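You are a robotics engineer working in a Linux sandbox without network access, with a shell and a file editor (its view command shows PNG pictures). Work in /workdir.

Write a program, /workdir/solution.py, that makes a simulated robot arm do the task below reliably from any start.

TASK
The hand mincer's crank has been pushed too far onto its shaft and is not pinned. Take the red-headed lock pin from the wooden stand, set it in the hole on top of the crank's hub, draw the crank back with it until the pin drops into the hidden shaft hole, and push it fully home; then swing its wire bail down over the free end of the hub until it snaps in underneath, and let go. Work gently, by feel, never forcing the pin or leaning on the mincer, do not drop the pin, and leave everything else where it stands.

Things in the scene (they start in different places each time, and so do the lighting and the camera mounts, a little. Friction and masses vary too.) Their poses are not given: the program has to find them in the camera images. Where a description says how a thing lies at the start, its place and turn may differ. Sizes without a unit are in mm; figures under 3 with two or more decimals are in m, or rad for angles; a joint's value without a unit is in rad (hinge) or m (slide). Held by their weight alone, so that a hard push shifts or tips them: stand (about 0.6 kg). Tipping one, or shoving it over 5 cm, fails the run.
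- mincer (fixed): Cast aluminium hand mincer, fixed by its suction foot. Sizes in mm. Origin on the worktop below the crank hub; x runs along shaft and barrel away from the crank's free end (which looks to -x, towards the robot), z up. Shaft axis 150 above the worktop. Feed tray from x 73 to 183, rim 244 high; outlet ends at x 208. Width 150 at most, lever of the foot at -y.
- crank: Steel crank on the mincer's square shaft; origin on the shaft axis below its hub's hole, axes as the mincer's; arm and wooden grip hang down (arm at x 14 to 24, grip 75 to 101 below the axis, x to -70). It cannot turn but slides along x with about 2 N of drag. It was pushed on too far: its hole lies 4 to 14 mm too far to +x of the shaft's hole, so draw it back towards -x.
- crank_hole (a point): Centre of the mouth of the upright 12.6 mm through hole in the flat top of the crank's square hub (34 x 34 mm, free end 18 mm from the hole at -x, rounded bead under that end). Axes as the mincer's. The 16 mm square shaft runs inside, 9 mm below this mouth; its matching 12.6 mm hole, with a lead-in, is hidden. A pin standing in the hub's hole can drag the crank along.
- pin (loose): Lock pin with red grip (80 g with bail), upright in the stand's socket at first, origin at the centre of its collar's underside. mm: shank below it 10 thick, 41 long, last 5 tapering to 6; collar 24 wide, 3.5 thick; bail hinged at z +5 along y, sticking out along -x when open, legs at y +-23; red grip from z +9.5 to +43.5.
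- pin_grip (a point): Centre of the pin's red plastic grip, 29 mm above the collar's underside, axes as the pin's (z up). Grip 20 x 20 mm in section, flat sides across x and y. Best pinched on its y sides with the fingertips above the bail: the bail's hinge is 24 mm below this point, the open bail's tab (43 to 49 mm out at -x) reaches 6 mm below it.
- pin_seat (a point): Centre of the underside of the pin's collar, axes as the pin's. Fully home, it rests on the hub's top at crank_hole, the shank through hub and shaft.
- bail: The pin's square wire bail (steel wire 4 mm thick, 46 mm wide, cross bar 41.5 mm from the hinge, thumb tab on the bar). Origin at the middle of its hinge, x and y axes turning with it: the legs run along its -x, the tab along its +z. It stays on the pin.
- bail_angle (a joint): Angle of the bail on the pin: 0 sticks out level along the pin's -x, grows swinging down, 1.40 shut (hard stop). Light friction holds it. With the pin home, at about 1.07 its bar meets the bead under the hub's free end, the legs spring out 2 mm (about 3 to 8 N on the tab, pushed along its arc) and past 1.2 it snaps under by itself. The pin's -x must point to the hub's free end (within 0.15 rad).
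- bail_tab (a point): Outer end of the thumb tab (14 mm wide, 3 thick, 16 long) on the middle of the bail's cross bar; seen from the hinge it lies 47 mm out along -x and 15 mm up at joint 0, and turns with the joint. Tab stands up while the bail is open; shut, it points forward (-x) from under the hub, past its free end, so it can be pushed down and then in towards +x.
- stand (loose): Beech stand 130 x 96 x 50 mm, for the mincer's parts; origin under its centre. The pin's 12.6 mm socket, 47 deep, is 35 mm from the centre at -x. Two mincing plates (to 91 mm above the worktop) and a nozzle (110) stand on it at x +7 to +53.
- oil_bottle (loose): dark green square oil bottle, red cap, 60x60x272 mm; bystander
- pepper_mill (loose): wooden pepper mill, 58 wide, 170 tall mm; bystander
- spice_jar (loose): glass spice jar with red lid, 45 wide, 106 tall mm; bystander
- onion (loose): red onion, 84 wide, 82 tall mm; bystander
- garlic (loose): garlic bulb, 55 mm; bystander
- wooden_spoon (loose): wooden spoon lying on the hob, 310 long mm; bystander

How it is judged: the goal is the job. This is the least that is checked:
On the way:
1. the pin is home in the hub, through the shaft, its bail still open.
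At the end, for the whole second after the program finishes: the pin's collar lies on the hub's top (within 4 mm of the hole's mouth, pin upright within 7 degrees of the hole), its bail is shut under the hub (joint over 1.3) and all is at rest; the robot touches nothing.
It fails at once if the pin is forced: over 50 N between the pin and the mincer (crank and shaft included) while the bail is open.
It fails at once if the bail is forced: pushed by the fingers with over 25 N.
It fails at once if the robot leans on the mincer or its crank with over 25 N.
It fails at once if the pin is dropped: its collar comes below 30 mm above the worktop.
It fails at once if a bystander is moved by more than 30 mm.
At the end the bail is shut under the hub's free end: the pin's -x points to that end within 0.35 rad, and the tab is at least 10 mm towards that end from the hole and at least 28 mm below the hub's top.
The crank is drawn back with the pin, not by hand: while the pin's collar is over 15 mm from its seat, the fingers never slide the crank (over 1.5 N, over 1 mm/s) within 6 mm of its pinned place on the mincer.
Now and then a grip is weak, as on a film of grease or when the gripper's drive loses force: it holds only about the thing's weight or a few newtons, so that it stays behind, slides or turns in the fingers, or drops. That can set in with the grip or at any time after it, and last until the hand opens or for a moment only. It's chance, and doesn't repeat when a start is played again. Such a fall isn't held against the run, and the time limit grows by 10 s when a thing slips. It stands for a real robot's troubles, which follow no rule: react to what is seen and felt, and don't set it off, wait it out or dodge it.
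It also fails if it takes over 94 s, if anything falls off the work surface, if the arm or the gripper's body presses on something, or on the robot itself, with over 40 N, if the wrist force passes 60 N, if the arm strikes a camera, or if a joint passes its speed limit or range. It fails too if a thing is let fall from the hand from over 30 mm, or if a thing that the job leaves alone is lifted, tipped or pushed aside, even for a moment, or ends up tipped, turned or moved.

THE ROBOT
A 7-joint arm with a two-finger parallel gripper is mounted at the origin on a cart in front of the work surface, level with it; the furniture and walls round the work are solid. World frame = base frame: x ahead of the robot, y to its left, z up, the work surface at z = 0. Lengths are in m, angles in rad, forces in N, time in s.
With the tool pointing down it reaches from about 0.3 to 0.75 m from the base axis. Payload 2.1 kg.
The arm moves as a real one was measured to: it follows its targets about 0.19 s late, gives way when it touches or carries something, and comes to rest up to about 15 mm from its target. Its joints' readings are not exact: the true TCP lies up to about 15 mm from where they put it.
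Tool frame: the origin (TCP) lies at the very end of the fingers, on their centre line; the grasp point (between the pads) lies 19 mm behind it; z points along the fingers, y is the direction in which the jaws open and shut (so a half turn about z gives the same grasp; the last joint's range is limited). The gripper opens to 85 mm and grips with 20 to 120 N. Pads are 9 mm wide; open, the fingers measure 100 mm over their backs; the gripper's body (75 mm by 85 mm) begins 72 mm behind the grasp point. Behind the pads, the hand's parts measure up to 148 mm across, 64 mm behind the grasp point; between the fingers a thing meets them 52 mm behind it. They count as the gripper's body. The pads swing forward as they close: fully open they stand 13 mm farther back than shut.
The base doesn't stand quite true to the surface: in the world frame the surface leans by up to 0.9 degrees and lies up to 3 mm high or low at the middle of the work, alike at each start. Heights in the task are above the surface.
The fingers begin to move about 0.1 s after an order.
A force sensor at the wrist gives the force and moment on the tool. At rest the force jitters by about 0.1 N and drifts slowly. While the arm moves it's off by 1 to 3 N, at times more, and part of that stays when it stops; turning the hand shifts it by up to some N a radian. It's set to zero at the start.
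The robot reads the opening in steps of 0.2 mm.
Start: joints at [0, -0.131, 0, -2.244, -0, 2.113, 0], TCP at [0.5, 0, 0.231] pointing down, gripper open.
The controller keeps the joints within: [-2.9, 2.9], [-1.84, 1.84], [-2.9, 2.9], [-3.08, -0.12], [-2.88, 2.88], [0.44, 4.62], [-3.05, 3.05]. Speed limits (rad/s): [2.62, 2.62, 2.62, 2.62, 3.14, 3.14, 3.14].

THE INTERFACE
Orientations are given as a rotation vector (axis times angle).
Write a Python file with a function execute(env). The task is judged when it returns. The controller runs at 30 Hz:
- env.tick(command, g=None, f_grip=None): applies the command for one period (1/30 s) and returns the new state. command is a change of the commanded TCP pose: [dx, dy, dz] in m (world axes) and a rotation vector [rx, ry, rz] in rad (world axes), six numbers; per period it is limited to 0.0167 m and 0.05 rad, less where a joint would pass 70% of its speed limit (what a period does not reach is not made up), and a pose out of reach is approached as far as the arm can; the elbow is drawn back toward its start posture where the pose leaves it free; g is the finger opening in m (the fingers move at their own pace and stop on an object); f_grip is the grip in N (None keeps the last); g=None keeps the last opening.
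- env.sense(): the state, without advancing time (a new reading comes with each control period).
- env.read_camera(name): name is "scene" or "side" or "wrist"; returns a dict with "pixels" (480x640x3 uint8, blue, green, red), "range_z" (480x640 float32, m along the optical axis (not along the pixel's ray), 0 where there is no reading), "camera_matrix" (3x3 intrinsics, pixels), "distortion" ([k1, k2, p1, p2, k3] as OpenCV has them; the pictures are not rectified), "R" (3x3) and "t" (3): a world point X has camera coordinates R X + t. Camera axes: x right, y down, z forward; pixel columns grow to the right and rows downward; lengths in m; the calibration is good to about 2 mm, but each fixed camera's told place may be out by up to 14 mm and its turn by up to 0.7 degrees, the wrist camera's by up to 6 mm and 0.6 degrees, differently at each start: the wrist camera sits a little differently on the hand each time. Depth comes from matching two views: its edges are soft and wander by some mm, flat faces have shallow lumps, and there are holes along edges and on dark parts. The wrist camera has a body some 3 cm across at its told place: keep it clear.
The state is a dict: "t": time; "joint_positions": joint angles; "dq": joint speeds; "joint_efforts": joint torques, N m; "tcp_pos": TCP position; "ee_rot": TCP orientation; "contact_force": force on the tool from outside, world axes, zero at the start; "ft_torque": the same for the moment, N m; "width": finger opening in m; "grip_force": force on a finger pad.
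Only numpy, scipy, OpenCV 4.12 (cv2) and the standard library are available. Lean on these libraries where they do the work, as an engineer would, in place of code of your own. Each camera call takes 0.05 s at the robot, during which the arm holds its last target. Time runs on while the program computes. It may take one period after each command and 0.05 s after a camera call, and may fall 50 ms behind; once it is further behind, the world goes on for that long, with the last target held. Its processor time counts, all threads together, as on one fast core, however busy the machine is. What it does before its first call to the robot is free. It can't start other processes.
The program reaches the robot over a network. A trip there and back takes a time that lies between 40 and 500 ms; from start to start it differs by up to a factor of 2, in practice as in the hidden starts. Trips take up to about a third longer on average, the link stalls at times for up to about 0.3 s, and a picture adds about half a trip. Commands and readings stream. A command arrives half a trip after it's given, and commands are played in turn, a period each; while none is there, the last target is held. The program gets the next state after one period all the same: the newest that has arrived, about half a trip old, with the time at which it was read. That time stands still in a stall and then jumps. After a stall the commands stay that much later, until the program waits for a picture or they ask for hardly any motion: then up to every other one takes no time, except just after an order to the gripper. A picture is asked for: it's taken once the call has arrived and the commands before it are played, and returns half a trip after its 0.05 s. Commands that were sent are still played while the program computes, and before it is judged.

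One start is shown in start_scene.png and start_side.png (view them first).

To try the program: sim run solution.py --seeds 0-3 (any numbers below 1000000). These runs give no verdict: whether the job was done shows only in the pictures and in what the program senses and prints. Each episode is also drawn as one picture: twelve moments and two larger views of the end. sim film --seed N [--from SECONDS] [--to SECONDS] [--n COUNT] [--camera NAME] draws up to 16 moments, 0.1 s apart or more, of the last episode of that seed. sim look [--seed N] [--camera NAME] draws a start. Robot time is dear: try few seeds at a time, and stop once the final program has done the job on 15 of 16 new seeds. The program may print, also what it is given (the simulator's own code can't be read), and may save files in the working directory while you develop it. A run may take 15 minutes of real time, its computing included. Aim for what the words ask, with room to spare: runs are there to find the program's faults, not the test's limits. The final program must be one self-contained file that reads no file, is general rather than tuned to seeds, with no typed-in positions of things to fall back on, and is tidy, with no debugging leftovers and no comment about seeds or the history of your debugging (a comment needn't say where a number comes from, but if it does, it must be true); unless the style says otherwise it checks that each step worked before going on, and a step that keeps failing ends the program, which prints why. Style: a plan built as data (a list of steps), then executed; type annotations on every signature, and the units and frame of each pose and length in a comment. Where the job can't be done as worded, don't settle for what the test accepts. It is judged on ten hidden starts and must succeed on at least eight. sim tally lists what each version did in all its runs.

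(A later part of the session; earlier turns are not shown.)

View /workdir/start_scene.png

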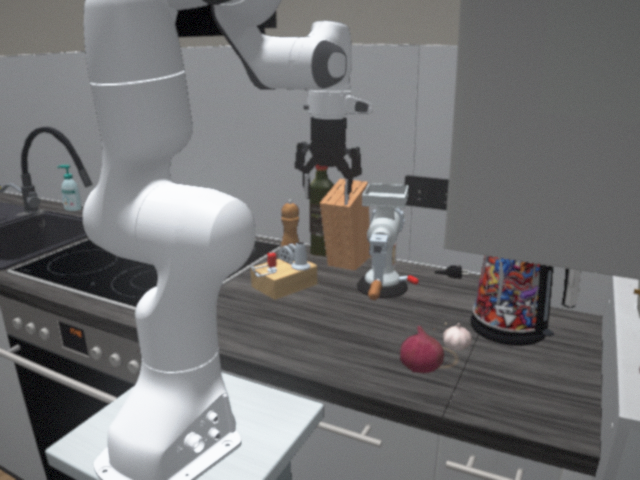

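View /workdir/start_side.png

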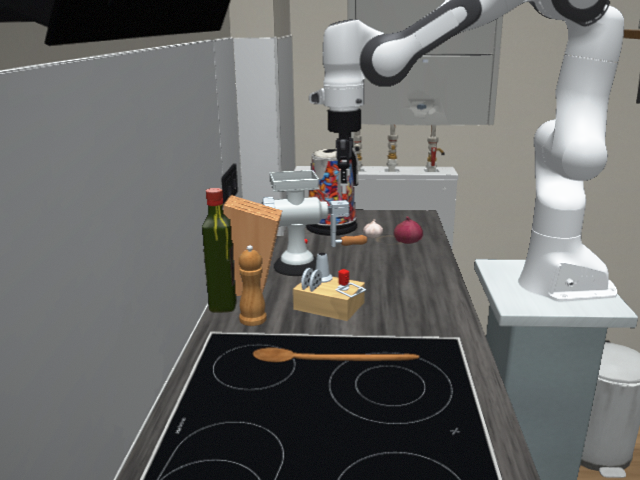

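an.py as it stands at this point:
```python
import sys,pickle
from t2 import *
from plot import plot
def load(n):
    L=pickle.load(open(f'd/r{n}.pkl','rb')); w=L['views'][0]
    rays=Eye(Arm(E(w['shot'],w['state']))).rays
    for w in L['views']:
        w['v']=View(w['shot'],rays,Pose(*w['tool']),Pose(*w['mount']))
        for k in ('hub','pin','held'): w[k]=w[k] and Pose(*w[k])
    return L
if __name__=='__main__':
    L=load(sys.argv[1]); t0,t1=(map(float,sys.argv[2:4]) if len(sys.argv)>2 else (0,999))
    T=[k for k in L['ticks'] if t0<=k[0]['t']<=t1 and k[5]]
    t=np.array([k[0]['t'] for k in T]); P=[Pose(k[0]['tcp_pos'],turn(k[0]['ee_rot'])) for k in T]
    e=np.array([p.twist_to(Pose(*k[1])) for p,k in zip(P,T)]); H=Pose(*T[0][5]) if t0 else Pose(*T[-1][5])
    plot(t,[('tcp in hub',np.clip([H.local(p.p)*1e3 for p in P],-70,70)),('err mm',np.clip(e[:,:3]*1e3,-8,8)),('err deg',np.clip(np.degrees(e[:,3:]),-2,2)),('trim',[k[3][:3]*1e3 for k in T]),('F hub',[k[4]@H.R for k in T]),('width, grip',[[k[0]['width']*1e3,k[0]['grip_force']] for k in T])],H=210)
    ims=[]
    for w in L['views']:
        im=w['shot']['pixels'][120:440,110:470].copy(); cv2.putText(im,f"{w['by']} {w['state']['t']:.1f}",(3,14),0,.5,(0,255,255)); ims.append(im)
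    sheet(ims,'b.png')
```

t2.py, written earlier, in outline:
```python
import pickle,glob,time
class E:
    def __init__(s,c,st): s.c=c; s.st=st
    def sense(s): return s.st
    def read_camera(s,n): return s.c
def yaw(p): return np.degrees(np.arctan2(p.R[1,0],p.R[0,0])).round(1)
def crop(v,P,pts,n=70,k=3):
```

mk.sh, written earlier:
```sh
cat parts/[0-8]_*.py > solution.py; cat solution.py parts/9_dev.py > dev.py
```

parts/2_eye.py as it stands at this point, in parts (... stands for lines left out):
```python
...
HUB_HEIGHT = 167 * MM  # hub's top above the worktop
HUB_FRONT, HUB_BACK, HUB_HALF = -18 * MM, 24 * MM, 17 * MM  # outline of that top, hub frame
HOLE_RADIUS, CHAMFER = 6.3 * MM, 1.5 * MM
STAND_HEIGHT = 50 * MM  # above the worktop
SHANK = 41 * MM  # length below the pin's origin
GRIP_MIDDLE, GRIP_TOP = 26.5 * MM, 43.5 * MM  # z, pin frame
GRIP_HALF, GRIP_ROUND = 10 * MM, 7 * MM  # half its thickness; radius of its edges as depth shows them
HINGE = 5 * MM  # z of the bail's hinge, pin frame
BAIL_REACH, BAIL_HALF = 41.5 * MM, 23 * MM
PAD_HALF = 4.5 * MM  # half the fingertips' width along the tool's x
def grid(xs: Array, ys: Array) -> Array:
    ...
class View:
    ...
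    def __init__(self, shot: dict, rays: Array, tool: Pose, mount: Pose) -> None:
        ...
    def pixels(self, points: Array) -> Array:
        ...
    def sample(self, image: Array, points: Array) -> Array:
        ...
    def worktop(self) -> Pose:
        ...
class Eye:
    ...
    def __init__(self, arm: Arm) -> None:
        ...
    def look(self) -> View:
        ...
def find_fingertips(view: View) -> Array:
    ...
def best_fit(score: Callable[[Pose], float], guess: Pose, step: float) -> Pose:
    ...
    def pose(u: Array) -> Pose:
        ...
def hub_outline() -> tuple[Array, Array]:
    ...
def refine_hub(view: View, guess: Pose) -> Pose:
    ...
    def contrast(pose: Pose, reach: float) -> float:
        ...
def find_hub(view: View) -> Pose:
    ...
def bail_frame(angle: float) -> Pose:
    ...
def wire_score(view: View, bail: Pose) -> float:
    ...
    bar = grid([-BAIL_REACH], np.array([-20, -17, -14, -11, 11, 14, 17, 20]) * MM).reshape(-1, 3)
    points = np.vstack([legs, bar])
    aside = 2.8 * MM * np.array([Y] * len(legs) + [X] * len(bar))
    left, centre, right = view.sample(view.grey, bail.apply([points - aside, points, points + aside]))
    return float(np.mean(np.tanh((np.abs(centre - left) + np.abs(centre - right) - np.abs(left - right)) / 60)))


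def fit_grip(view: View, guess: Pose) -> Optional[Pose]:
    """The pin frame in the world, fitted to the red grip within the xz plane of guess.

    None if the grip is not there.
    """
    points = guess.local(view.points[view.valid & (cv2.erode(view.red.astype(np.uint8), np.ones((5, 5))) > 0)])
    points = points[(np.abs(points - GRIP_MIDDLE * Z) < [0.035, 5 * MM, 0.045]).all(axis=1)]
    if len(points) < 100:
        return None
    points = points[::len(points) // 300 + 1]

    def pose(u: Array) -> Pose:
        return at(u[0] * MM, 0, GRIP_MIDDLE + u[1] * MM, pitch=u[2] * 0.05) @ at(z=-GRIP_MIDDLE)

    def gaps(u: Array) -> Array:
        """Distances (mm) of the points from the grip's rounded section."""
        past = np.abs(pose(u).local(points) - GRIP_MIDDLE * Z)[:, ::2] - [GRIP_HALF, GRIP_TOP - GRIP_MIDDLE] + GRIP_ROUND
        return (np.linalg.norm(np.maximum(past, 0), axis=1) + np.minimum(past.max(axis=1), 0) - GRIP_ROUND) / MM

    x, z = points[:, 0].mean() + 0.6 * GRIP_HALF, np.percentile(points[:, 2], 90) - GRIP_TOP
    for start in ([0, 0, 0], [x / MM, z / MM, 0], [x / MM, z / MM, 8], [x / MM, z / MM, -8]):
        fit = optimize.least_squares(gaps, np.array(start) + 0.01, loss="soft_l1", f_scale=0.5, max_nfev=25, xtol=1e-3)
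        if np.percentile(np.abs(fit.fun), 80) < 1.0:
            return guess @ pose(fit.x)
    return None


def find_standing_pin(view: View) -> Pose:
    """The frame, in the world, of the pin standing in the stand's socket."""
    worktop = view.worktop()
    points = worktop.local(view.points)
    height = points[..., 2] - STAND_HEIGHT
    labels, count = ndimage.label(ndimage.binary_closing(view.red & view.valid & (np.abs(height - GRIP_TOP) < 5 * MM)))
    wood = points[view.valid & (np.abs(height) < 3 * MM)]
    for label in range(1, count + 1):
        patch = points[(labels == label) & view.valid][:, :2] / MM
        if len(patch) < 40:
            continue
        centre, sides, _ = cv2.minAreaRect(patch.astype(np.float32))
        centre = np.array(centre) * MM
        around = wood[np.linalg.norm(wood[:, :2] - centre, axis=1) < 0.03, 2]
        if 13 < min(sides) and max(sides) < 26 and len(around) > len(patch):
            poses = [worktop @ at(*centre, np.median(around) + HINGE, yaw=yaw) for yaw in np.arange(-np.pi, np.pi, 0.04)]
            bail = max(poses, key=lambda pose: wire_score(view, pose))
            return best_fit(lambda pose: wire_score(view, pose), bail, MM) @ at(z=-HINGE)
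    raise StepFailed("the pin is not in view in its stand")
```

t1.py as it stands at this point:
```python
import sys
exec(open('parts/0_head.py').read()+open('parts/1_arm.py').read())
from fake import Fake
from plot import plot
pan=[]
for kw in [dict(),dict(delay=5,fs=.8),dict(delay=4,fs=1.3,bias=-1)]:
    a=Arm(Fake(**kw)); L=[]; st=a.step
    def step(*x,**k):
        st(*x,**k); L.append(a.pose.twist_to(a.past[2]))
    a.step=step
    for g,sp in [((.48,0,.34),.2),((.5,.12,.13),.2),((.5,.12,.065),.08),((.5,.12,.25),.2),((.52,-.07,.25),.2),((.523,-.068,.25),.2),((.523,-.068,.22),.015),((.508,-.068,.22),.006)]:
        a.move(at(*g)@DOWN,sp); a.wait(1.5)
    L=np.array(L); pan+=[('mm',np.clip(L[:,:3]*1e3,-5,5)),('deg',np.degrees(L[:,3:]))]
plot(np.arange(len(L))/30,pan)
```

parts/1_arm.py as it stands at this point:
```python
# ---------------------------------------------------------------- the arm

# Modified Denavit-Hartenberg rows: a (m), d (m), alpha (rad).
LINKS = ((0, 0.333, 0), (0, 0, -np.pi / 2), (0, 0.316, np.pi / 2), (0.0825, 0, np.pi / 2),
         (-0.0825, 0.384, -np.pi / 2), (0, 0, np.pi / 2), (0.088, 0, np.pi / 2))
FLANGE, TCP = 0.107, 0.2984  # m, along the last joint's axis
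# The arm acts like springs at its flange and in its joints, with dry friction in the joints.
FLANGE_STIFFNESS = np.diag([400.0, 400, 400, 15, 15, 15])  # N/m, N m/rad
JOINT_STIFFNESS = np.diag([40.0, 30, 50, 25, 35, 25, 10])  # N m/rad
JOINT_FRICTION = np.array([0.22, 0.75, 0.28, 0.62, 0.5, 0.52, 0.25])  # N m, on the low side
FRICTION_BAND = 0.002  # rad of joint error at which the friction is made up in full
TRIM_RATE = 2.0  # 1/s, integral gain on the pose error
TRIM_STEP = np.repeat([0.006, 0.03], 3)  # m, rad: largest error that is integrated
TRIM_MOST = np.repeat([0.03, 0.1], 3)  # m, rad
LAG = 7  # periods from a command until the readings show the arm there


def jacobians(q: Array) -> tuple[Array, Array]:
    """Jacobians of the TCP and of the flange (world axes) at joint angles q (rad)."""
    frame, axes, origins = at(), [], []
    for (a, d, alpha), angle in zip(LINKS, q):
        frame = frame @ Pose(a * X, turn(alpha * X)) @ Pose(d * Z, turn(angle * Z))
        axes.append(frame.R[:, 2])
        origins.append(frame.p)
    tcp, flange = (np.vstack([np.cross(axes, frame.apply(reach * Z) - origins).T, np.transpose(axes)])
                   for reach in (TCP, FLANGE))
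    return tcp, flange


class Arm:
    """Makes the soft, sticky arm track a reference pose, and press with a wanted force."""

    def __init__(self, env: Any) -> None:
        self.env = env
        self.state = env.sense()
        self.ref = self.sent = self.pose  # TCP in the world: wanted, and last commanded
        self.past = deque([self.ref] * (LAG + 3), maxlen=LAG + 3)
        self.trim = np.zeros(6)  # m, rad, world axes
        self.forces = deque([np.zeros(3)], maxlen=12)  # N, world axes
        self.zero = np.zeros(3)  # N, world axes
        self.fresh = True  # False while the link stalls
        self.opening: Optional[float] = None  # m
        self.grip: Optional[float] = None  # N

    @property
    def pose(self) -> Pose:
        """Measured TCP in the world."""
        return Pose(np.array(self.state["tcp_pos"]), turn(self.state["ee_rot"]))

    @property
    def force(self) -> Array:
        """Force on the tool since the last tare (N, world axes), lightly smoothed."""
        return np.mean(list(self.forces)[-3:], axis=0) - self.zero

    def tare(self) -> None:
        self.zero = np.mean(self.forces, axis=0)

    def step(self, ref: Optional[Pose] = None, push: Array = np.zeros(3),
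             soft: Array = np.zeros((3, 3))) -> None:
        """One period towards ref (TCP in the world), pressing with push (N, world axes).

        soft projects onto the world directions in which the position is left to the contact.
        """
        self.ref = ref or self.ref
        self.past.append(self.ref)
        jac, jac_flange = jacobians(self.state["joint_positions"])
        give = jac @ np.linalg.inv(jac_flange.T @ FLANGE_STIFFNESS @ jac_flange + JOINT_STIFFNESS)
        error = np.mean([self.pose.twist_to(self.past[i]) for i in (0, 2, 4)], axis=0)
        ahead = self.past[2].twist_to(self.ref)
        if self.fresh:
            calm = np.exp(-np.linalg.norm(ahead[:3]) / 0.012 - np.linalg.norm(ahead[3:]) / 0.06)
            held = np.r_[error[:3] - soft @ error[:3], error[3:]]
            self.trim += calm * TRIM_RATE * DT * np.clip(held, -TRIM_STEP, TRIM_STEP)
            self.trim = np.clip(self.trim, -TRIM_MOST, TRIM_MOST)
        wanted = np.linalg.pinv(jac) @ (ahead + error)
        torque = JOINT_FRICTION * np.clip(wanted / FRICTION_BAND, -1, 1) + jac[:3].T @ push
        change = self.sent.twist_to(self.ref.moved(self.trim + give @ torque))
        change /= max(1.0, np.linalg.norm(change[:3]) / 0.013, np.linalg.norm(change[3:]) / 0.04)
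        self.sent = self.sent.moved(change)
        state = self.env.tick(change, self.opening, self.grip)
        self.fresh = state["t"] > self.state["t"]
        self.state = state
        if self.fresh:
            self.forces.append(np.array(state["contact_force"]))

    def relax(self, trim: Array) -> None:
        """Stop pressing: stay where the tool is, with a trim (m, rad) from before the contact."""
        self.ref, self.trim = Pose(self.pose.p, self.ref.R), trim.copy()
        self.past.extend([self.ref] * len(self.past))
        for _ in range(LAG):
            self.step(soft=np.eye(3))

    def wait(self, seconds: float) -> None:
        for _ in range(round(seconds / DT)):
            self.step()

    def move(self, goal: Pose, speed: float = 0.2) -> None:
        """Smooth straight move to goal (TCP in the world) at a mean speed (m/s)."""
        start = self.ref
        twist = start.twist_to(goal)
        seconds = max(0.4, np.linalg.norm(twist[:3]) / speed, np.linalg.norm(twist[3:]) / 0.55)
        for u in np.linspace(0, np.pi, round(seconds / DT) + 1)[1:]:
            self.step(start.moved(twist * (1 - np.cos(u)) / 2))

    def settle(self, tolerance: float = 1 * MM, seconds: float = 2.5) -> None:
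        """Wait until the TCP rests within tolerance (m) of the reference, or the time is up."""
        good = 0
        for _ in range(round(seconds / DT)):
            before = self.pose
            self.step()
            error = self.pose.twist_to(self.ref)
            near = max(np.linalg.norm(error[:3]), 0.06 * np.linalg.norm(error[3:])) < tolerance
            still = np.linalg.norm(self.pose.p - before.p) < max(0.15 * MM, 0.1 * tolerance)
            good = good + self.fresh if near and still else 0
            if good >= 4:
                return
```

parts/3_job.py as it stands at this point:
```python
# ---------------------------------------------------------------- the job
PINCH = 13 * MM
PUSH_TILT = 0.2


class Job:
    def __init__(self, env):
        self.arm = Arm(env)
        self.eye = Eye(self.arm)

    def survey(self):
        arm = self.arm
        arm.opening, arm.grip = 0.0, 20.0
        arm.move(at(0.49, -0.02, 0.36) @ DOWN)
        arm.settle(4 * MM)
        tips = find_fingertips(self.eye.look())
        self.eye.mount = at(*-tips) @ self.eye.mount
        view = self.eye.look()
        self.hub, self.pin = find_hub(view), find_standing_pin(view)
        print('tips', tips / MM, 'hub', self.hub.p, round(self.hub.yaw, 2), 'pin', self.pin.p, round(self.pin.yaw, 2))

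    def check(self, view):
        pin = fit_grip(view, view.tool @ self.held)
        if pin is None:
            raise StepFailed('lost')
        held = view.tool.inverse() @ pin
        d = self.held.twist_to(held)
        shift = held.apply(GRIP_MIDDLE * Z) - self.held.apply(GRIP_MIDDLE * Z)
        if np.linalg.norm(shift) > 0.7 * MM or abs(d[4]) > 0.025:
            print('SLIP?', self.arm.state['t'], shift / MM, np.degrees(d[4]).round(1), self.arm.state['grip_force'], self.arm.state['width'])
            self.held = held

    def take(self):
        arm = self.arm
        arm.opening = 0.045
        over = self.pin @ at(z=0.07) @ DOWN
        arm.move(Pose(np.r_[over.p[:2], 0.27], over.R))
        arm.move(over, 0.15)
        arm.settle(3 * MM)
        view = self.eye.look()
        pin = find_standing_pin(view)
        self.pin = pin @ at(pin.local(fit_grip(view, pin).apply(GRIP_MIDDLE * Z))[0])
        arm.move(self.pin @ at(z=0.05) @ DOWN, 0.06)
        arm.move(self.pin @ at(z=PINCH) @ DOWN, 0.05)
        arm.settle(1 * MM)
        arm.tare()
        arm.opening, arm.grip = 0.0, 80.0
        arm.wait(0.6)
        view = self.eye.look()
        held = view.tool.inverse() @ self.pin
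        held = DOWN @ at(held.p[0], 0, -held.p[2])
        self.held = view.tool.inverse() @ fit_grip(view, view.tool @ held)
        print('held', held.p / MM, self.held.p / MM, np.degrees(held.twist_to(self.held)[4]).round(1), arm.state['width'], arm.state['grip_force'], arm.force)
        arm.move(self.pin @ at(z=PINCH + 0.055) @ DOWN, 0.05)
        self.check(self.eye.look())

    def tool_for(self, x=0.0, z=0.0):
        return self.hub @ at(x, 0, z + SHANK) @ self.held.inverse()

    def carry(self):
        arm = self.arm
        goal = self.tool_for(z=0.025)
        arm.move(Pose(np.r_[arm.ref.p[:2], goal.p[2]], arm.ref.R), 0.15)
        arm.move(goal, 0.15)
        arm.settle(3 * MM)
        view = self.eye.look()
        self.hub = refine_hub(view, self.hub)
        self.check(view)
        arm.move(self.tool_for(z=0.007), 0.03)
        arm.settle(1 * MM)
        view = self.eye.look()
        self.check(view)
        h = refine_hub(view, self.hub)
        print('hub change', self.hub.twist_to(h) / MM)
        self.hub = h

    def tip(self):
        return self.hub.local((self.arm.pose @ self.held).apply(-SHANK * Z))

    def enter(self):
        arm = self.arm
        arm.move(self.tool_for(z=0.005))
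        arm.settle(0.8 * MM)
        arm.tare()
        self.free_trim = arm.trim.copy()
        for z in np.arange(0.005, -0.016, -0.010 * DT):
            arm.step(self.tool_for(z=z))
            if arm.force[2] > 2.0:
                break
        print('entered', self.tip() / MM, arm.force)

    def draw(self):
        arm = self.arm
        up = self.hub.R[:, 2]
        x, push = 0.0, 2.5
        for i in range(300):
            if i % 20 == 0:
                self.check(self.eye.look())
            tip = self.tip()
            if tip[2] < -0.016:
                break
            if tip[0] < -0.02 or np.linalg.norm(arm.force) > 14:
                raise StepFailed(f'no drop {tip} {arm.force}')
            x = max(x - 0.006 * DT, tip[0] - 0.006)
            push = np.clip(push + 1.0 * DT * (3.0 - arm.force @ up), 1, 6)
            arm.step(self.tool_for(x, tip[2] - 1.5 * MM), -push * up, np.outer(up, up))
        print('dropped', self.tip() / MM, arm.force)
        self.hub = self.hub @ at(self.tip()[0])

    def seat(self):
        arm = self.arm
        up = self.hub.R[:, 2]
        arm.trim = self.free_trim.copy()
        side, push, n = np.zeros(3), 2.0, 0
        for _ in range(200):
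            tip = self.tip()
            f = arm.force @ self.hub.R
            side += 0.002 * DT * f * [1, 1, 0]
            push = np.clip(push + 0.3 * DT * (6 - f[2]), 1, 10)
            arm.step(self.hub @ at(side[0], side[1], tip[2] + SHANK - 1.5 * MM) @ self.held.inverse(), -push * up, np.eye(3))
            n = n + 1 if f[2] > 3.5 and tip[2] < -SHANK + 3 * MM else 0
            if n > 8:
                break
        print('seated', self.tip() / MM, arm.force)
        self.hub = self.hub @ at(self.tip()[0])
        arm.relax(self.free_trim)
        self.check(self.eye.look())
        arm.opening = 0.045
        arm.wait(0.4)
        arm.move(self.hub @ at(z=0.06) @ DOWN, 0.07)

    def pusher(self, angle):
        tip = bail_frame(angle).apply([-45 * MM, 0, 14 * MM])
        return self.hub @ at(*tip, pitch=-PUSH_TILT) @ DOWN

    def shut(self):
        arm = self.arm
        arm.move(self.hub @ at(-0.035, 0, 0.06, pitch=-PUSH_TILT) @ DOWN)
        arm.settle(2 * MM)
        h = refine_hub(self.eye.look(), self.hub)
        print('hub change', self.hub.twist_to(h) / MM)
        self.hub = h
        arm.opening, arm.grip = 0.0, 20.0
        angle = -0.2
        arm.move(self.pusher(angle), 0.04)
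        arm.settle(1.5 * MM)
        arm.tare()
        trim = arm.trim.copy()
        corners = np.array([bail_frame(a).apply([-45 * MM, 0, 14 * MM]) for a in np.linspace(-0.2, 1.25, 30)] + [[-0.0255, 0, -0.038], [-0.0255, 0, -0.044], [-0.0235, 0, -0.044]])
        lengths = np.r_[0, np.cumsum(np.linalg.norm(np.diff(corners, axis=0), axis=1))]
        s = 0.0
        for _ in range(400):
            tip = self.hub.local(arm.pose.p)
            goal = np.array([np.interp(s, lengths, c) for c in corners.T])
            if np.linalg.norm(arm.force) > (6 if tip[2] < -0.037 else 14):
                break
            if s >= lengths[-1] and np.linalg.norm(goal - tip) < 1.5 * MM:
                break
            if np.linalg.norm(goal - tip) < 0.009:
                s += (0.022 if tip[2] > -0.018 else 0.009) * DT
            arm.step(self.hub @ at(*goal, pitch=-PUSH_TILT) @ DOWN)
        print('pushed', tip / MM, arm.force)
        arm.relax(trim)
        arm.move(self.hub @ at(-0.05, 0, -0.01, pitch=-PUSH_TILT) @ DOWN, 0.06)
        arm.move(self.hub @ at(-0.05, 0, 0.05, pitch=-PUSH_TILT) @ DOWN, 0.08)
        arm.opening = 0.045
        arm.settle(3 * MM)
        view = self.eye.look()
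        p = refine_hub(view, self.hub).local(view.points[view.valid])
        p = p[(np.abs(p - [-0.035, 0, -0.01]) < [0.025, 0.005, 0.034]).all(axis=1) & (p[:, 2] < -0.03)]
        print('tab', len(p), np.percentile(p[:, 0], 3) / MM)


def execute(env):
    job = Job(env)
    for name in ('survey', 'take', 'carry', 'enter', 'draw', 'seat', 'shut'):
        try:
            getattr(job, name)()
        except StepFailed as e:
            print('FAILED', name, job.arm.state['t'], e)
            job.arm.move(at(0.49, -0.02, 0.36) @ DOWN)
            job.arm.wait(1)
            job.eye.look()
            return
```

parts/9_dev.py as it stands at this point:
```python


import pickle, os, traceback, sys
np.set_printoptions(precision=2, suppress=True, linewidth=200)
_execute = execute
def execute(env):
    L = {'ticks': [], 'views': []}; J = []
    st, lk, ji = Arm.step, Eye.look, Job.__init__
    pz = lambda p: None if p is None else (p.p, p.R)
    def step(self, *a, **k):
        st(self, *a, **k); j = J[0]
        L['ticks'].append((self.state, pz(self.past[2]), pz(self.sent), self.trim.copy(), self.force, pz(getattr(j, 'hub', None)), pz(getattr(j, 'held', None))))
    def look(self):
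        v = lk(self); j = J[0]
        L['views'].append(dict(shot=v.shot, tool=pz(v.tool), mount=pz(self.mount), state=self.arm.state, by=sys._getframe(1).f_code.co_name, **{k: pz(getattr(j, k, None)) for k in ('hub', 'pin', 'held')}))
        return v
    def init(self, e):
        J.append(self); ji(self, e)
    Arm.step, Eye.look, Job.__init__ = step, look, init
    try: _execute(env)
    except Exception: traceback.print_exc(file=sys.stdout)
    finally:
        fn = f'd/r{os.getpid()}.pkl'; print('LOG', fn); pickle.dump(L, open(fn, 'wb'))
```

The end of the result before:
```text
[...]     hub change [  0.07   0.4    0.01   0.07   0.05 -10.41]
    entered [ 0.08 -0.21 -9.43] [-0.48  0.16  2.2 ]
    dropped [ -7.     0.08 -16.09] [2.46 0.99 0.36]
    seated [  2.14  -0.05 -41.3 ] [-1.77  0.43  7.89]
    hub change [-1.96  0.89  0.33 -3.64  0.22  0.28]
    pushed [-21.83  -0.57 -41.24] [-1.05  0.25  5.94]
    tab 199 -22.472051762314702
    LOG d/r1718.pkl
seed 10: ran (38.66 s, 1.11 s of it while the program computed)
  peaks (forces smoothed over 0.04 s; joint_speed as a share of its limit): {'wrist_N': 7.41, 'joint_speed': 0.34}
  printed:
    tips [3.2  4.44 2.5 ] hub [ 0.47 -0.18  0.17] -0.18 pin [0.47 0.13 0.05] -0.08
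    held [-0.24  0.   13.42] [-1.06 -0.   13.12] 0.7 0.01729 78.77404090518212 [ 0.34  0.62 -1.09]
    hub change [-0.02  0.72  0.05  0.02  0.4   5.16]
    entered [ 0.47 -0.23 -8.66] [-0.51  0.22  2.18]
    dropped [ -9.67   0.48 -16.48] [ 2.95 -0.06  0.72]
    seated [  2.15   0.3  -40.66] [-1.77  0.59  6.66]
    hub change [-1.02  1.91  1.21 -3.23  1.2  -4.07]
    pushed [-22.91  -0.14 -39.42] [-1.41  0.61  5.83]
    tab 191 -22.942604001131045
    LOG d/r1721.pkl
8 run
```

```bash
cd /workdir; cat > t6.py <<'E'
from an import *
import t2,re
src=open('parts/2_eye.py').read(); a=src.index('def fit_grip'); b=src.index('def find_standing')
exec(src[a:b].replace('fit_grip','fit2').replace('// 300 + 1','// 3000 + 1').replace('xtol=1e-3','xtol=1e-5'),t2.__dict__)
for n in [1668,1669,1670,1672,1701,1704,1718,1721]:
    L=load(n); V=L['views']; r=[];r2=[];ar=[];sh=[]
    h=DOWN@at(z=-.0134)
    for w in V:
        if .015<w['state']['width']<.02:
            v=w['v']; g=v.tool@h
            r.append(np.degrees(at().twist_to(g.inverse()@fit_grip(v,g))[4])); t=time.process_time(); P=g.inverse()@t2.fit2(v,g); t=time.process_time()-t; r2.append(np.degrees(at().twist_to(P)[4])); sh.append(P.apply(.0265*Z)[::2]*1e3)
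    tt=np.array([k[0]['t'] for k in L['ticks']]); d=np.diff(tt)
    print(n,np.array(r),np.array(r2),np.ptp(sh,axis=0),round(t,3),'stalls',(d==0).sum(),np.sort(d[d>.04])[:4])
E
OMP_NUM_THREADS=1 python3 t6.py
```

```text
1668 [ 1.11 -0.29 -0.87  0.21  0.69 -0.41 -0.71  0.15  1.14] [ 1.03 -0.36 -0.54  0.01  0.79 -0.1  -0.48  0.08  0.93] [0.26 0.09] 0.031 stalls 0 [0.15 0.15 0.15 0.15]
1669 [-1.58 -2.58 -2.05 -2.4  -2.29 -1.43 -2.84 -2.37] [-1.76 -2.4  -2.37 -2.22 -2.16 -1.44 -2.6  -2.79] [0.16 0.08] 0.029 stalls 5 [0.06 0.15 0.15 0.15]
1670 [ 0.13  0.52  0.02  0.57  0.25 -0.72  0.41  0.38] [-0.07  0.48 -0.28  0.05 -0.17 -0.49  0.02  0.17] [0.2  0.06] 0.028 stalls 2 [0.04 0.04 0.04 0.04]
1672 [ 0.37  0.62  0.48  0.85  0.38  0.2  -0.5   1.05] [ 0.64  0.24  0.4   0.82  0.44  0.3  -0.58  0.73] [0.25 0.08] 0.031 stalls 3 [0.11 0.17 0.17 0.18]
1701 [ 0.69  0.47  0.66  0.13  0.16  0.25  0.35  1.32 -0.11] [ 0.86  0.6   0.57  0.16  0.01  0.18  0.11  0.65 -0.04] [0.15 0.07] 0.03 stalls 10 [0.08 0.11 0.17 0.18]
1704 [-0.83 -0.06 -1.48 -0.24  0.07  0.2  -0.83 -0.51] [-0.79 -0.08 -1.02 -0.22 -0.12  0.28 -0.78 -0.44] [0.17 0.03] 0.032 stalls 1 [0.07 0.14 0.15 0.15]
1718 [-0.82 -0.33 -0.11 -0.41 -0.72 -1.04 -1.1  -0.52] [-0.45 -0.67 -0.54 -0.49 -0.71 -1.04 -1.2  -0.31] [0.12 0.07] 0.03 stalls 0 [0.18 0.23 0.27 0.28]
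1721 [-0.71 -0.39 -1.98  0.33 -0.69 -0.65 -0.83 -0.8 ] [-0.52 -0.34 -1.84 -0.27 -0.78 -0.61 -0.69 -0.55] [0.12 0.1 ] 0.029 stalls 3 [0.08 0.12 0.16 0.16]
```

```bash
cd /workdir; python3 - <<'E'
p='parts/2_eye.py'; s=open(p).read()
s=s.replace("// 300 + 1","// 1000 + 1")
s=s.replace('''            return best_fit(lambda pose: wire_score(view, pose), bail, MM) @ at(z=-HINGE)
    raise StepFailed("the pin is not in view in its stand")
''','''            pin = best_fit(lambda pose: wire_score(view, pose), bail, MM) @ at(z=-HINGE)
            fitted = fit_grip(view, pin)
            return pin if fitted is None else pin @ at(pin.local(fitted.apply(GRIP_MIDDLE * Z))[0])
    raise StepFailed("the pin is not in view in its stand")


def find_pin_in_hub(view: View, hub: Pose) -> Optional[Pose]:
    """The frame, in the world, of a pin left standing or leaning in the hub's hole, if there is one."""
    points = hub.local(view.points[view.valid & ndimage.binary_erosion(view.red, iterations=2)])
    points = points[(np.hypot(points[:, 0], points[:, 1]) < 0.06) & (np.abs(points[:, 2] - 0.05) < 0.04)]
    if len(points) < 100:
        return None
    reach = np.linalg.norm(points, axis=1)
    top = points[reach > np.percentile(reach, 90) - 3 * MM].mean(axis=0)
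    axis = top / np.linalg.norm(top)
    guess = hub @ Pose(top - GRIP_TOP * axis, Rotation.align_vectors([axis], [Z])[0].as_matrix())
    return fit_grip(view, guess) or guess


def find_tab_end(view: View, hub: Pose) -> float:
    """x (m, hub frame) of the outer end of the bail's tab, wherever on its arc it is."""
    points = hub.local(view.points[view.valid])
    lane = (np.abs(points - [-0.035, 0, -0.007]) < [0.025, 5 * MM, 0.036]).all(axis=1)
    if np.sum(lane & (points[:, 2] < -0.025)) < 40:
        raise StepFailed("the underside of the hub is not in view")
    return float(np.sort(points[lane, 0])[10])
''')
open(p,'w').write(s)

p='parts/1_arm.py'; s=open(p).read()
s=s.replace("TRIM_RATE = 2.0  # 1/s, integral gain on the pose error\n","TRIM_GAIN = 0.47  # share of a pose error that is integrated away within one lag\n")
s=s.replace("LAG = 7  # periods from a command until the readings show the arm there","ARM_DELAY = 0.17  # s from a command's arrival until the arm is there")
s=s.replace('''        self.state = env.sense()
        self.ref''','''        self.lag = round((ARM_DELAY + link_trip(env)) / DT)  # periods until a command shows in the readings
        self.state = env.sense()
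        self.ref''')
s=s.replace("deque([self.ref] * (LAG + 3), maxlen=LAG + 3)","deque([self.ref] * (self.lag + 3), maxlen=self.lag + 3)  # past[2] is due now")
s=s.replace("TRIM_RATE * DT *","TRIM_GAIN / self.lag *").replace("range(LAG)","range(self.lag)")
s=s.replace('''class Arm:''','''def link_trip(env: Any) -> float:
    """The network's round trip (s); a picture takes 0.05 s and one and a half of them."""
    times = []
    for _ in range(4):
        env.read_camera("wrist")
        times.append(env.sense()["t"])
    return float(np.clip((np.diff(times).min() - 0.05) / 1.5, 0.04, 0.5))


class Arm:''')
open(p,'w').write(s)
E
cat > parts/3_job.py <<'E'
# ---------------------------------------------------------------- the job

# TCP in the world (m) from which the worktop is surveyed, in the order they are tried.
VIEWPOINTS = ((0.49, -0.02, 0.36), (0.50, -0.14, 0.38), (0.50, 0.12, 0.38), (0.58, -0.02, 0.38))
TRAVEL_HEIGHT = 0.27  # m, world z at which the empty fingers clear the mincer
OPENING = 45 * MM
PIN_GRIP, LIGHT_GRIP = 80.0, 20.0  # N
PINCH = 13 * MM  # z of the fingertips in the pin frame, above the bail's hinge
CARRY_CLEARANCE = 25 * MM  # the pin's tip above the hub's top
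SHAFT_DEPTH = 9 * MM  # the shaft's top below the hub's top
DROPPED_DEPTH = 16 * MM  # the tip this far below the hub's top is well inside the shaft
LONGEST_DRAW = 20 * MM
DRAW_SPEED, FEED_SPEED = 0.006, 0.010  # m/s
TOUCH_FORCE, DRAW_PRESS, SEAT_PRESS, MOST_FORCE = 2.0, 3.0, 6.0, 14.0  # N
PUSH_TILT = 0.2  # rad; the hand leans back over the bail so that it clears the pin's grip
TAB_PUSH_POINT = np.array([-45, 0, 14]) * MM  # bail frame, just inside the tab's end
# TCP in the hub frame (m): round the bail's arc, down past the hub's end, then in towards it.
PUSH_PATH = np.array([bail_frame(angle).apply(TAB_PUSH_POINT) for angle in np.linspace(-0.2, 1.25, 30)]
                     + [[-25.5 * MM, 0, -38 * MM], [-25.5 * MM, 0, -44 * MM], [-23.5 * MM, 0, -44 * MM]])
SHUT_TAB_END = -25 * MM  # x, hub frame; the tab ends at -23 mm on the stop and at -27 mm at 1.3 rad


class Job:
    """What is known of the scene, and the actions of the plan."""

    def __init__(self, env: Any) -> None:
        self.arm = Arm(env)
        self.eye = Eye(self.arm)
        self.hub = at()  # hub frame in the world
        self.socket = at()  # frame of the pin standing in the stand, in the world
        self.pin = at()  # frame of the pin to be grasped, in the world
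        self.pin_at_hub = False  # the pin was last known to be at the hub, not at the stand
        self.held: Optional[Pose] = None  # pin frame in the tool frame, while it is held
        self.seen = at()  # the same as the camera last fitted it, with that fit's bias
        self.free_trim = np.zeros(6)  # the arm's trim just before contact (m, rad)

    # ---- helpers

    def tool_for(self, hole: Pose, height: float, x: float = 0.0, y: float = 0.0) -> Pose:
        """TCP in the world that holds the pin upright with its tip at (x, y, height) (m) of a hole's frame."""
        return hole @ at(x, y, height + SHANK) @ self.held.inverse()

    def tip(self, hole: Pose) -> Array:
        """The held pin's tip (m) in a hole's frame."""
        return hole.local((self.arm.pose @ self.held).apply(-SHANK * Z))

    def leaning(self, x: float, y: float, z: float) -> Pose:
        """TCP in the world, at (x, y, z) (m) of the hub frame, tilted for pushing the bail."""
        return self.hub @ at(x, y, z, pitch=-PUSH_TILT) @ DOWN

    def via(self) -> Pose:
        """TCP in the world above the stand from which the way to the hub misses the feed tray."""
        x, y, _ = self.hub.local(self.socket.p)
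        return self.tool_for(self.hub, CARRY_CLEARANCE, min(x, 0.3 * abs(y)), y)

    def rise(self, height: float, speed: float) -> None:
        """Go straight up by height (m) at speed (m/s)."""
        self.arm.move(self.arm.ref.moved(np.r_[height * self.hub.R[:, 2], 0, 0, 0]), speed)

    def track_pin(self, view: View) -> Optional[str]:
        """Update where the pin sits in the hand; say what is amiss with the hold, if anything."""
        fitted = fit_grip(view, view.tool @ self.seen)
        if fitted is None or self.arm.state["width"] < 12 * MM:
            self.held = None
            return "the pin has left the fingers"
        seen = view.tool.inverse() @ fitted
        slid = np.linalg.norm(seen.apply(GRIP_MIDDLE * Z) - self.seen.apply(GRIP_MIDDLE * Z))
        turned = np.linalg.norm(self.seen.twist_to(seen)[3:])
        if slid > 1.2 * MM or turned > 0.06:
            self.held, self.seen = seen @ self.seen.inverse() @ self.held, seen
            return f"the pin slid {slid / MM:.1f} mm and turned {turned:.2f} rad in the fingers"
        if self.arm.state["grip_force"] < 0.3 * PIN_GRIP:
            return "the grip has lost its force"
        return None

    def check_hold(self) -> View:
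        """A picture in which the pin is still held as it was."""
        view = self.eye.look()
        trouble = self.track_pin(view)
        if trouble:
            raise StepFailed(trouble)
        return view

    def feed(self, hole: Pose, depth: float) -> None:
        """Lower the tip from above a hole until it touches something or is depth (m) below the mouth."""
        arm = self.arm
        start = min(5 * MM, self.tip(hole)[2])
        arm.move(self.tool_for(hole, start), 0.03)
        arm.settle(0.8 * MM, 2.0)
        arm.tare()
        self.free_trim = arm.trim.copy()
        for height in np.arange(start, -depth - 2 * MM, -FEED_SPEED * DT):
            arm.step(self.tool_for(hole, height))
            if arm.force @ hole.R[:, 2] > TOUCH_FORCE:
                return

    def sink(self, hole: Pose, most: float) -> None:
        """Press the pin down a hole, giving way sideways, until it rests under about most (N)."""
        arm, up = self.arm, hole.R[:, 2]
        arm.trim = self.free_trim.copy()
        aside, push = np.zeros(2), 2.0  # m, hole frame; N
        heights: deque[float] = deque(maxlen=8)
        for _ in range(round(6 / DT)):
            height, force = self.tip(hole)[2], arm.force @ hole.R
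            if arm.fresh:
                heights.append(height)
                aside = np.clip(aside + 0.002 * DT * force[:2], -5 * MM, 5 * MM)
                push = np.clip(push + 0.3 * DT * (most - force[2]), 1, most + 3)
            resting = len(heights) == heights.maxlen and np.ptp(heights) < 0.3 * MM
            if resting and force[2] > 0.7 * most or np.linalg.norm(force) > MOST_FORCE:
                return
            arm.step(self.tool_for(hole, height - 1.5 * MM, *aside), -push * up, np.eye(3))

    def open_fingers(self) -> None:
        self.arm.opening = OPENING
        for _ in range(round(2 / DT)):
            self.arm.step()
            if self.arm.state["width"] > OPENING - 3 * MM:
                self.held = None
                return
        raise StepFailed("the fingers do not open")

    # ---- steps

    def calibrate(self) -> None:
        """Correct the camera's mount by where it sees the shut fingertips."""
        self.arm.opening, self.arm.grip = 0.0, LIGHT_GRIP
        self.arm.move(at(*VIEWPOINTS[0]) @ DOWN)
        self.arm.settle(4 * MM)
        error = find_fingertips(self.eye.look())
        if np.linalg.norm(error) > 12 * MM:
            raise StepFailed("the fingertips are not where the camera's mount allows")
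        self.eye.mount = at(*-error) @ self.eye.mount

    def survey(self) -> None:
        """Find the hub and the pin."""
        found, missing = {}, ""
        for viewpoint in VIEWPOINTS:
            if viewpoint is not VIEWPOINTS[0]:
                self.arm.move(at(*viewpoint) @ DOWN)
                self.arm.settle(4 * MM)
            view = self.eye.look()
            for finder in (find_hub, find_standing_pin):
                try:
                    found[finder] = found.get(finder) or finder(view)
                except StepFailed as why:
                    missing = str(why)
            if len(found) == 2:
                self.hub, self.socket = found[find_hub], found[find_standing_pin]
                return
        raise StepFailed(missing)

    def find_pin(self) -> None:
        """Measure the pin from just above it: in the hub's hole if it was left there, else in the stand."""
        arm = self.arm
        arm.opening = OPENING
        if self.pin_at_hub:
            arm.move(self.hub @ at(z=0.11) @ DOWN, 0.12)
            arm.settle(3 * MM)
            pin = find_pin_in_hub(self.eye.look(), self.hub)
            if pin is not None:
                self.pin = pin
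                return
            self.pin_at_hub = False
        above = self.socket @ at(z=0.07) @ DOWN
        if np.linalg.norm(above.p[:2] - arm.ref.p[:2]) > 0.03:
            arm.move(Pose(np.r_[above.p[:2], TRAVEL_HEIGHT], above.R))
        arm.move(above, 0.15)
        arm.settle(3 * MM)
        self.pin = self.socket = find_standing_pin(self.eye.look())

    def grasp(self) -> None:
        """Pinch the red grip on its y sides and measure how it sits in the hand."""
        arm = self.arm
        pinch = self.pin @ at(z=PINCH) @ DOWN
        if self.pin_at_hub:  # a leaning pin is met halfway, and the jaws right it sideways
            axis = self.pin.R[:, 2] @ self.hub.R
            upright = Pose(self.pin.apply(GRIP_MIDDLE * Z), self.hub.R) @ at(pitch=np.clip(axis[0], -0.25, 0.15))
            pinch = upright @ at(z=PINCH - GRIP_MIDDLE) @ DOWN
        arm.move(pinch @ at(z=-0.037), 0.06)
        arm.move(pinch, 0.05)
        arm.settle(1 * MM, 1.5)
        arm.opening, arm.grip = 0.0, PIN_GRIP
        arm.wait(0.4 + arm.lag * DT)
        view = self.eye.look()
        fitted = fit_grip(view, view.tool @ DOWN @ at(z=-PINCH))
        if fitted is None or not 14 * MM < arm.state["width"] < 22 * MM:
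            raise StepFailed("the fingers did not close on the pin's grip")
        self.held = self.seen = view.tool.inverse() @ fitted
        if not self.pin_at_hub:  # standing on its collar, the pin is more surely upright than the fit can tell
            lean = (view.tool.inverse() @ self.pin).R[0, 2]
            self.held = Pose(self.seen.apply(GRIP_MIDDLE * Z), DOWN.R) @ at(pitch=lean) @ at(z=-GRIP_MIDDLE)

    def lift(self) -> None:
        """Draw the pin out of its hole, looking halfway whether it comes along."""
        length = -self.tip(self.hub if self.pin_at_hub else self.socket)[2] + 14 * MM
        for _ in range(2):
            self.rise(length / 2, 0.05)
            self.check_hold()

    def line_up(self) -> None:
        """Bring the tip over the hub's hole, measuring the hub twice on the way down."""
        arm = self.arm
        if not self.pin_at_hub:
            arm.move(self.via(), 0.15)
            self.pin_at_hub = True
        for height, speed, tolerance in ((CARRY_CLEARANCE, 0.15, 3 * MM), (7 * MM, 0.03, 1.5 * MM)):
            arm.move(self.tool_for(self.hub, height), speed)
            arm.settle(tolerance)
            self.hub = refine_hub(self.check_hold(), self.hub)

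    def enter(self) -> None:
        """Stand the pin in the hub's hole, on the shaft."""
        self.feed(self.hub, DROPPED_DEPTH)
        if -SHAFT_DEPTH + 2.5 * MM < self.tip(self.hub)[2] < -1 * MM:  # caught on the chamfer
            self.sink(self.hub, DRAW_PRESS + 1)
        self.check_hold()
        if self.tip(self.hub)[2] > -SHAFT_DEPTH + 2.5 * MM:
            self.arm.relax(self.free_trim)
            self.rise(12 * MM, 0.03)
            raise Missed("the pin's tip stopped short of the shaft")

    def draw(self) -> None:
        """Pull the crank back with the pin, pressing lightly, until the pin drops into the shaft."""
        arm, up = self.arm, self.hub.R[:, 2]
        x, push = 0.0, 2.5  # m, hub frame; N
        try:
            for count in range(1, round(8 / DT)):
                tip = self.tip(self.hub)
                if count % 15 == 0 or tip[2] < -DROPPED_DEPTH:
                    self.check_hold()
                if tip[2] < -DROPPED_DEPTH:
                    return
                if tip[0] < -LONGEST_DRAW or np.linalg.norm(arm.force) > MOST_FORCE:
                    break
                if arm.fresh:
                    x = max(x - DRAW_SPEED * DT, tip[0] - 6 * MM)
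                    push = np.clip(push + DT * (DRAW_PRESS - arm.force @ up), 1, 2 * DRAW_PRESS)
                arm.step(self.tool_for(self.hub, tip[2] - 1.5 * MM, x), -push * up, np.outer(up, up))
            raise StepFailed("the pin did not drop into the shaft's hole")
        finally:
            self.hub = self.hub @ at(tip[0])  # the crank has come along

    def push_home(self) -> None:
        """Press the pin down until its collar is on the hub."""
        self.sink(self.hub, SEAT_PRESS)
        tip = self.tip(self.hub)
        self.hub = self.hub @ at(tip[0])
        self.arm.relax(self.free_trim)
        if tip[2] > -SHANK + 2.5 * MM:
            raise StepFailed(f"the pin stuck {(tip[2] + SHANK) / MM:.0f} mm short of home")

    def let_go(self) -> None:
        """Release the pin, and see from where the bail's push begins that it is home."""
        self.open_fingers()
        self.arm.move(self.hub @ at(z=0.06) @ DOWN, 0.07)
        self.inspect(-0.035, 0.06)

    def inspect(self, x: float, z: float) -> View:
        """Measure the hub from (x, 0, z) (m) of its frame and check that the pin is home in it."""
        self.arm.move(self.leaning(x, 0, z), 0.08)
        self.arm.opening = OPENING
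        self.arm.settle(2 * MM)
        view = self.eye.look()
        self.hub = refine_hub(view, self.hub)
        pin = fit_grip(view, self.hub)
        if pin is None or np.linalg.norm(self.hub.local(pin.apply(GRIP_MIDDLE * Z)) - GRIP_MIDDLE * Z) > 4 * MM:
            raise StepFailed("the pin is not seen home in the hub")
        return view

    def shut_bail(self) -> None:
        """Push the tab round with the shut fingertips until the bail is on its stop, and look."""
        arm = self.arm
        arm.opening, arm.grip = 0.0, LIGHT_GRIP
        arm.move(self.leaning(*PUSH_PATH[0]), 0.04)
        arm.settle(1.5 * MM)
        arm.tare()
        self.free_trim = arm.trim.copy()
        marks = np.r_[0, np.cumsum(np.linalg.norm(np.diff(PUSH_PATH, axis=0), axis=1))]  # m along the path
        done = 0.0
        for _ in range(round(12 / DT)):
            tip = self.hub.local(arm.pose.p)
            goal = np.array([np.interp(done, marks, column) for column in PUSH_PATH.T])
            behind = np.linalg.norm(goal - tip)
            past_bead = tip[2] < -37 * MM
            if np.linalg.norm(arm.force) > (SEAT_PRESS if past_bead else MOST_FORCE):
                break
            if done >= marks[-1] and behind < 1.5 * MM:
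                break
            if arm.fresh and behind < 9 * MM:
                done += DT * (0.022 if tip[2] > -18 * MM else 0.009)  # m/s, slowly near the bead
            arm.step(self.leaning(*goal))
        arm.relax(self.free_trim)
        arm.move(self.leaning(-0.055, 0, max(tip[2] + 0.01, -0.01)), 0.06)
        end = find_tab_end(self.inspect(-0.05, 0.05), self.hub)
        if end < SHUT_TAB_END:
            raise StepFailed(f"the bail's tab still ends {-end / MM:.0f} mm in front of the hole")

    # ---- recovery

    def set_down(self) -> None:
        """Empty the hand for a fresh grip; a pin still in it goes where it stands by itself."""
        arm = self.arm
        arm.relax(self.free_trim if np.linalg.norm(arm.force) > TOUCH_FORCE else arm.trim)
        if self.held and self.pin_at_hub and self.tip(self.hub)[2] > -DROPPED_DEPTH:
            self.rise(CARRY_CLEARANCE - self.tip(self.hub)[2], 0.04)
            self.track_pin(self.eye.look())
            if self.held:
                arm.move(self.via(), 0.12)
                self.pin_at_hub = False
                arm.move(self.tool_for(self.socket, 0.02), 0.12)
                arm.settle(3 * MM)
                self.track_pin(self.eye.look())
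        if self.held and not self.pin_at_hub:
            self.feed(self.socket, 8 * MM)
            self.sink(self.socket, DRAW_PRESS + 1)
            arm.relax(self.free_trim)
            if self.tip(self.socket)[2] > -SHANK / 2:
                raise StepFailed("the pin does not go back into its socket")
        self.open_fingers()
        self.rise(0.045, 0.07)


@dataclass(frozen=True)
class Step:
    """One entry of the plan. If its action fails, undo is run and the plan resumes at again_from."""

    name: str
    action: Callable[[Job], None]
    again_from: str
    undo: Optional[Callable[[Job], None]] = None
    tries: int = 3


PLAN = [
    Step("calibrate the camera", Job.calibrate, "calibrate the camera"),
    Step("survey the worktop", Job.survey, "calibrate the camera", tries=2),
    Step("find the pin", Job.find_pin, "find the pin", tries=2),
    Step("grasp the pin", Job.grasp, "find the pin", Job.set_down),
    Step("lift the pin", Job.lift, "find the pin", Job.set_down),
    Step("line up over the hub", Job.line_up, "find the pin", Job.set_down),
    Step("enter the hub's hole", Job.enter, "find the pin", Job.set_down),
    Step("draw the crank back", Job.draw, "find the pin", Job.set_down),
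    Step("push the pin home", Job.push_home, "find the pin", Job.set_down),
    Step("let go of the pin", Job.let_go, "find the pin", tries=2),
    Step("shut the bail", Job.shut_bail, "shut the bail"),
]


def execute(env: Any) -> None:
    """Work through the plan, going back where a step fails; stop if one keeps failing."""
    job = Job(env)
    names = [step.name for step in PLAN]
    failures = dict.fromkeys(names, 0)
    index = 0
    while index < len(PLAN):
        step = PLAN[index]
        try:
            step.action(job)
            index += 1
        except StepFailed as why:
            print(f"{job.arm.state['t']:.1f} s: could not {step.name}: {why}")
            failures[step.name] += 1
            try:
                if step.undo:
                    step.undo(job)
            except StepFailed as worse:
                print(f"Stopped: could not recover: {worse}")
                return
            if failures[step.name] >= step.tries:
                print(f"Stopped: could not {step.name} in {step.tries} tries")
                return
            index = names.index(step.again_from)
    print(f"{job.arm.state['t']:.1f} s: done, the pin is seen home and its bail shut")
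E
python3 - <<'E'
p='/workdir/parts/3_job.py'; s=open(p).read()
s=s.replace('''            self.arm.relax(self.free_trim)
            self.rise(12 * MM, 0.03)
            raise Missed(''','''            raise StepFailed(''')
open(p,'w').write(s)
p='/workdir/parts/9_dev.py'; s=open(p).read()
s=s.replace("    try: _execute(env)","""    def wrap(s):
        def f(j):
            s.action(j); o = ''
            if j.held and j.pin_at_hub: o = f'tip {j.tip(j.hub) / MM} F {j.arm.force}'
            if s.name.startswith('survey'): o = f'lag {j.arm.lag} hub {j.hub.p} {j.hub.yaw:.2f} pin {j.socket.p} {j.socket.yaw:.2f}'
            if o and not s.name.startswith('line'): print(f'  [{j.arm.state["t"]:.1f}]', s.name, o)
        return Step(s.name, f, s.again_from, s.undo, s.tries)
    PLAN[:] = [wrap(s) for s in PLAN]
    fte = find_tab_end
    def fte2(*a):
        r = fte(*a); print('  tab end', round(r / MM, 1)); return r
    globals()['find_tab_end'] = fte2
    env = FAULT(env, J)
    try: _execute(env)""").replace("_execute = execute","_execute = execute\nFAULT = lambda e, J: e")
open(p,'w').write(s)
E
sh mk.sh; sim run dev.py --seeds 11-18 | grep -v drawn
```

```text
seed 11: ran (37.88 s, 1.57 s of it while the program computed)
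  peaks (forces smoothed over 0.04 s; joint_speed as a share of its limit): {'wrist_N': 6.93, 'joint_speed': 0.34}
  printed:
      [2.7] survey the worktop lag 6 hub [ 0.48 -0.18  0.17] -0.22 pin [0.47 0.06 0.05] -0.08
      [18.7] enter the hub's hole tip [ 0.49 -0.17 -8.75] F [-0.48  0.19  2.15]
      [21.2] draw the crank back tip [  0.     0.39 -17.3 ] F [ 2.23 -0.52  0.72]
      [23.0] push the pin home tip [  0.17  -0.31 -40.44] F [-0.72  0.44  2.36]
      tab end -21.8
    36.3 s: done, the pin is seen home and its bail shut
    LOG d/r1835.pkl
seed 12: ran (38.88 s, 1.42 s of it while the program computed)
  peaks (forces smoothed over 0.04 s; joint_speed as a share of its limit): {'wrist_N': 6.07, 'joint_speed': 0.32}
  printed:
      [2.3] survey the worktop lag 6 hub [ 0.45 -0.11  0.17] -0.15 pin [0.49 0.08 0.05] 0.09
      [19.1] enter the hub's hole tip [ 0.31 -0.3  -8.84] F [-0.47  0.21  2.4 ]
      [21.6] draw the crank back tip [ -0.     0.58 -16.3 ] F [3.18 0.08 0.77]
      [23.4] push the pin home tip [  0.35   0.67 -40.8 ] F [-0.24 -0.04  2.6 ]
      tab end -22.6
    37.3 s: done, the pin is seen home and its bail shut
    LOG d/r1837.pkl
seed 13: ran (40.7 s, 1.48 s of it while the program computed)
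  peaks (forces smoothed over 0.04 s; joint_speed as a share of its limit): {'wrist_N': 6.39, 'joint_speed': 0.36}
  printed:
      [2.6] survey the worktop lag 7 hub [ 0.55 -0.11  0.17] -0.18 pin [0.58 0.13 0.06] 0.41
      [20.5] enter the hub's hole tip [ 0.45  0.33 -9.12] F [-0.3  -0.11  2.33]
      [23.8] draw the crank back tip [  0.     0.36 -16.66] F [ 2.29 -0.57  0.63]
      [25.4] push the pin home tip [  0.01   0.48 -41.05] F [-0.5  -0.08  2.13]
      tab end -22.5
    39.1 s: done, the pin is seen home and its bail shut
    LOG d/r1834.pkl
seed 14: ran (39.43 s, 1.76 s of it while the program computed)
  peaks (forces smoothed over 0.04 s; joint_speed as a share of its limit): {'wrist_N': 6.25, 'joint_speed': 0.27}
  printed:
      [2.5] survey the worktop lag 6 hub [ 0.49 -0.23  0.17] 0.20 pin [0.48 0.07 0.05] 0.28
      [19.5] enter the hub's hole tip [ 0.06 -0.74 -8.75] F [-0.38  0.14  2.62]
      [21.6] draw the crank back tip [ -0.     0.22 -16.01] F [2.42 0.59 0.3 ]
      [23.4] push the pin home tip [  0.14  -0.25 -40.75] F [-0.3   0.41  2.45]
      tab end -22.4
    37.9 s: done, the pin is seen home and its bail shut
    LOG d/r1836.pkl
seed 15: ran (39.2 s, 0.87 s of it while the program computed)
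  peaks (forces smoothed over 0.04 s; joint_speed as a share of its limit): {'wrist_N': 6.19, 'joint_speed': 0.35}
  printed:
      [2.5] survey the worktop lag 7 hub [ 0.51 -0.15  0.18] -0.22 pin [0.52 0.07 0.06] 0.80
      [19.6] enter the hub's hole tip [ 0.25  0.09 -9.09] F [-0.53  0.17  2.34]
      [21.7] draw the crank back tip [ -0.    -0.05 -17.77] F [ 2.   -0.09  1.45]
      [23.6] push the pin home tip [  0.27   0.04 -40.84] F [0.05 0.15 1.49]
      tab end -22.0
    37.4 s: done, the pin is seen home and its bail shut
    LOG d/r1870.pkl
seed 16: ran (52.83 s, 0.8 s of it while the program computed)
  peaks (forces smoothed over 0.04 s; joint_speed as a share of its limit): {'wrist_N': 6.21, 'joint_speed': 0.29}
  printed:
      [2.4] survey the worktop lag 7 hub [ 0.51 -0.22  0.18] 0.13 pin [0.51 0.07 0.06] 0.05
    9.7 s: could not lift the pin: the pin slid 1.6 mm and turned 0.03 rad in the fingers
      [31.1] enter the hub's hole tip [ 0.3  -0.17 -9.11] F [-0.33  0.32  2.21]
      [33.8] draw the crank back tip [ -0.     0.33 -16.05] F [2.18 0.48 0.39]
      [35.8] push the pin home tip [  0.26  -0.44 -40.94] F [-0.03  0.19  0.8 ]
      tab end -22.9
    51.1 s: done, the pin is seen home and its bail shut
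    LOG d/r1878.pkl
seed 17: ran (40.58 s, 0.62 s of it while the program computed)
  peaks (forces smoothed over 0.04 s; joint_speed as a share of its limit): {'wrist_N': 6.24, 'joint_speed': 0.34}
  printed:
      [2.5] survey the worktop lag 7 hub [ 0.48 -0.16  0.17] -0.23 pin [0.46 0.15 0.05] 0.25
      [20.1] enter the hub's hole tip [ 0.3  -0.12 -8.97] F [-0.75 -0.15  2.19]
      [22.6] draw the crank back tip [  0.     0.19 -16.34] F [ 2.95 -0.77  1.09]
      [24.5] push the pin home tip [  0.5    0.03 -40.77] F [-0.4   0.02  1.57]
      tab end -22.3
    39.0 s: done, the pin is seen home and its bail shut
    LOG d/r1881.pkl
seed 18: ran (37.54 s, 0.73 s of it while the program computed)
  peaks (forces smoothed over 0.04 s; joint_speed as a share of its limit): {'wrist_N': 6.59, 'joint_speed': 0.37}
  printed:
      [2.7] survey the worktop lag 7 hub [ 0.52 -0.12  0.17] 0.11 pin [0.53 0.15 0.05] -0.41
      [19.2] enter the hub's hole tip [ 0.39 -0.11 -8.84] F [-0.41  0.1   2.1 ]
      [21.0] draw the crank back tip [ -0.     0.23 -16.55] F [1.87 0.79 0.72]
      [22.7] push the pin home tip [  0.29   0.13 -40.75] F [-0.2   0.05  1.5 ]
      tab end -22.2
    36.0 s: done, the pin is seen home and its bail shut
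    LOG d/r1884.pkl
8 run
```

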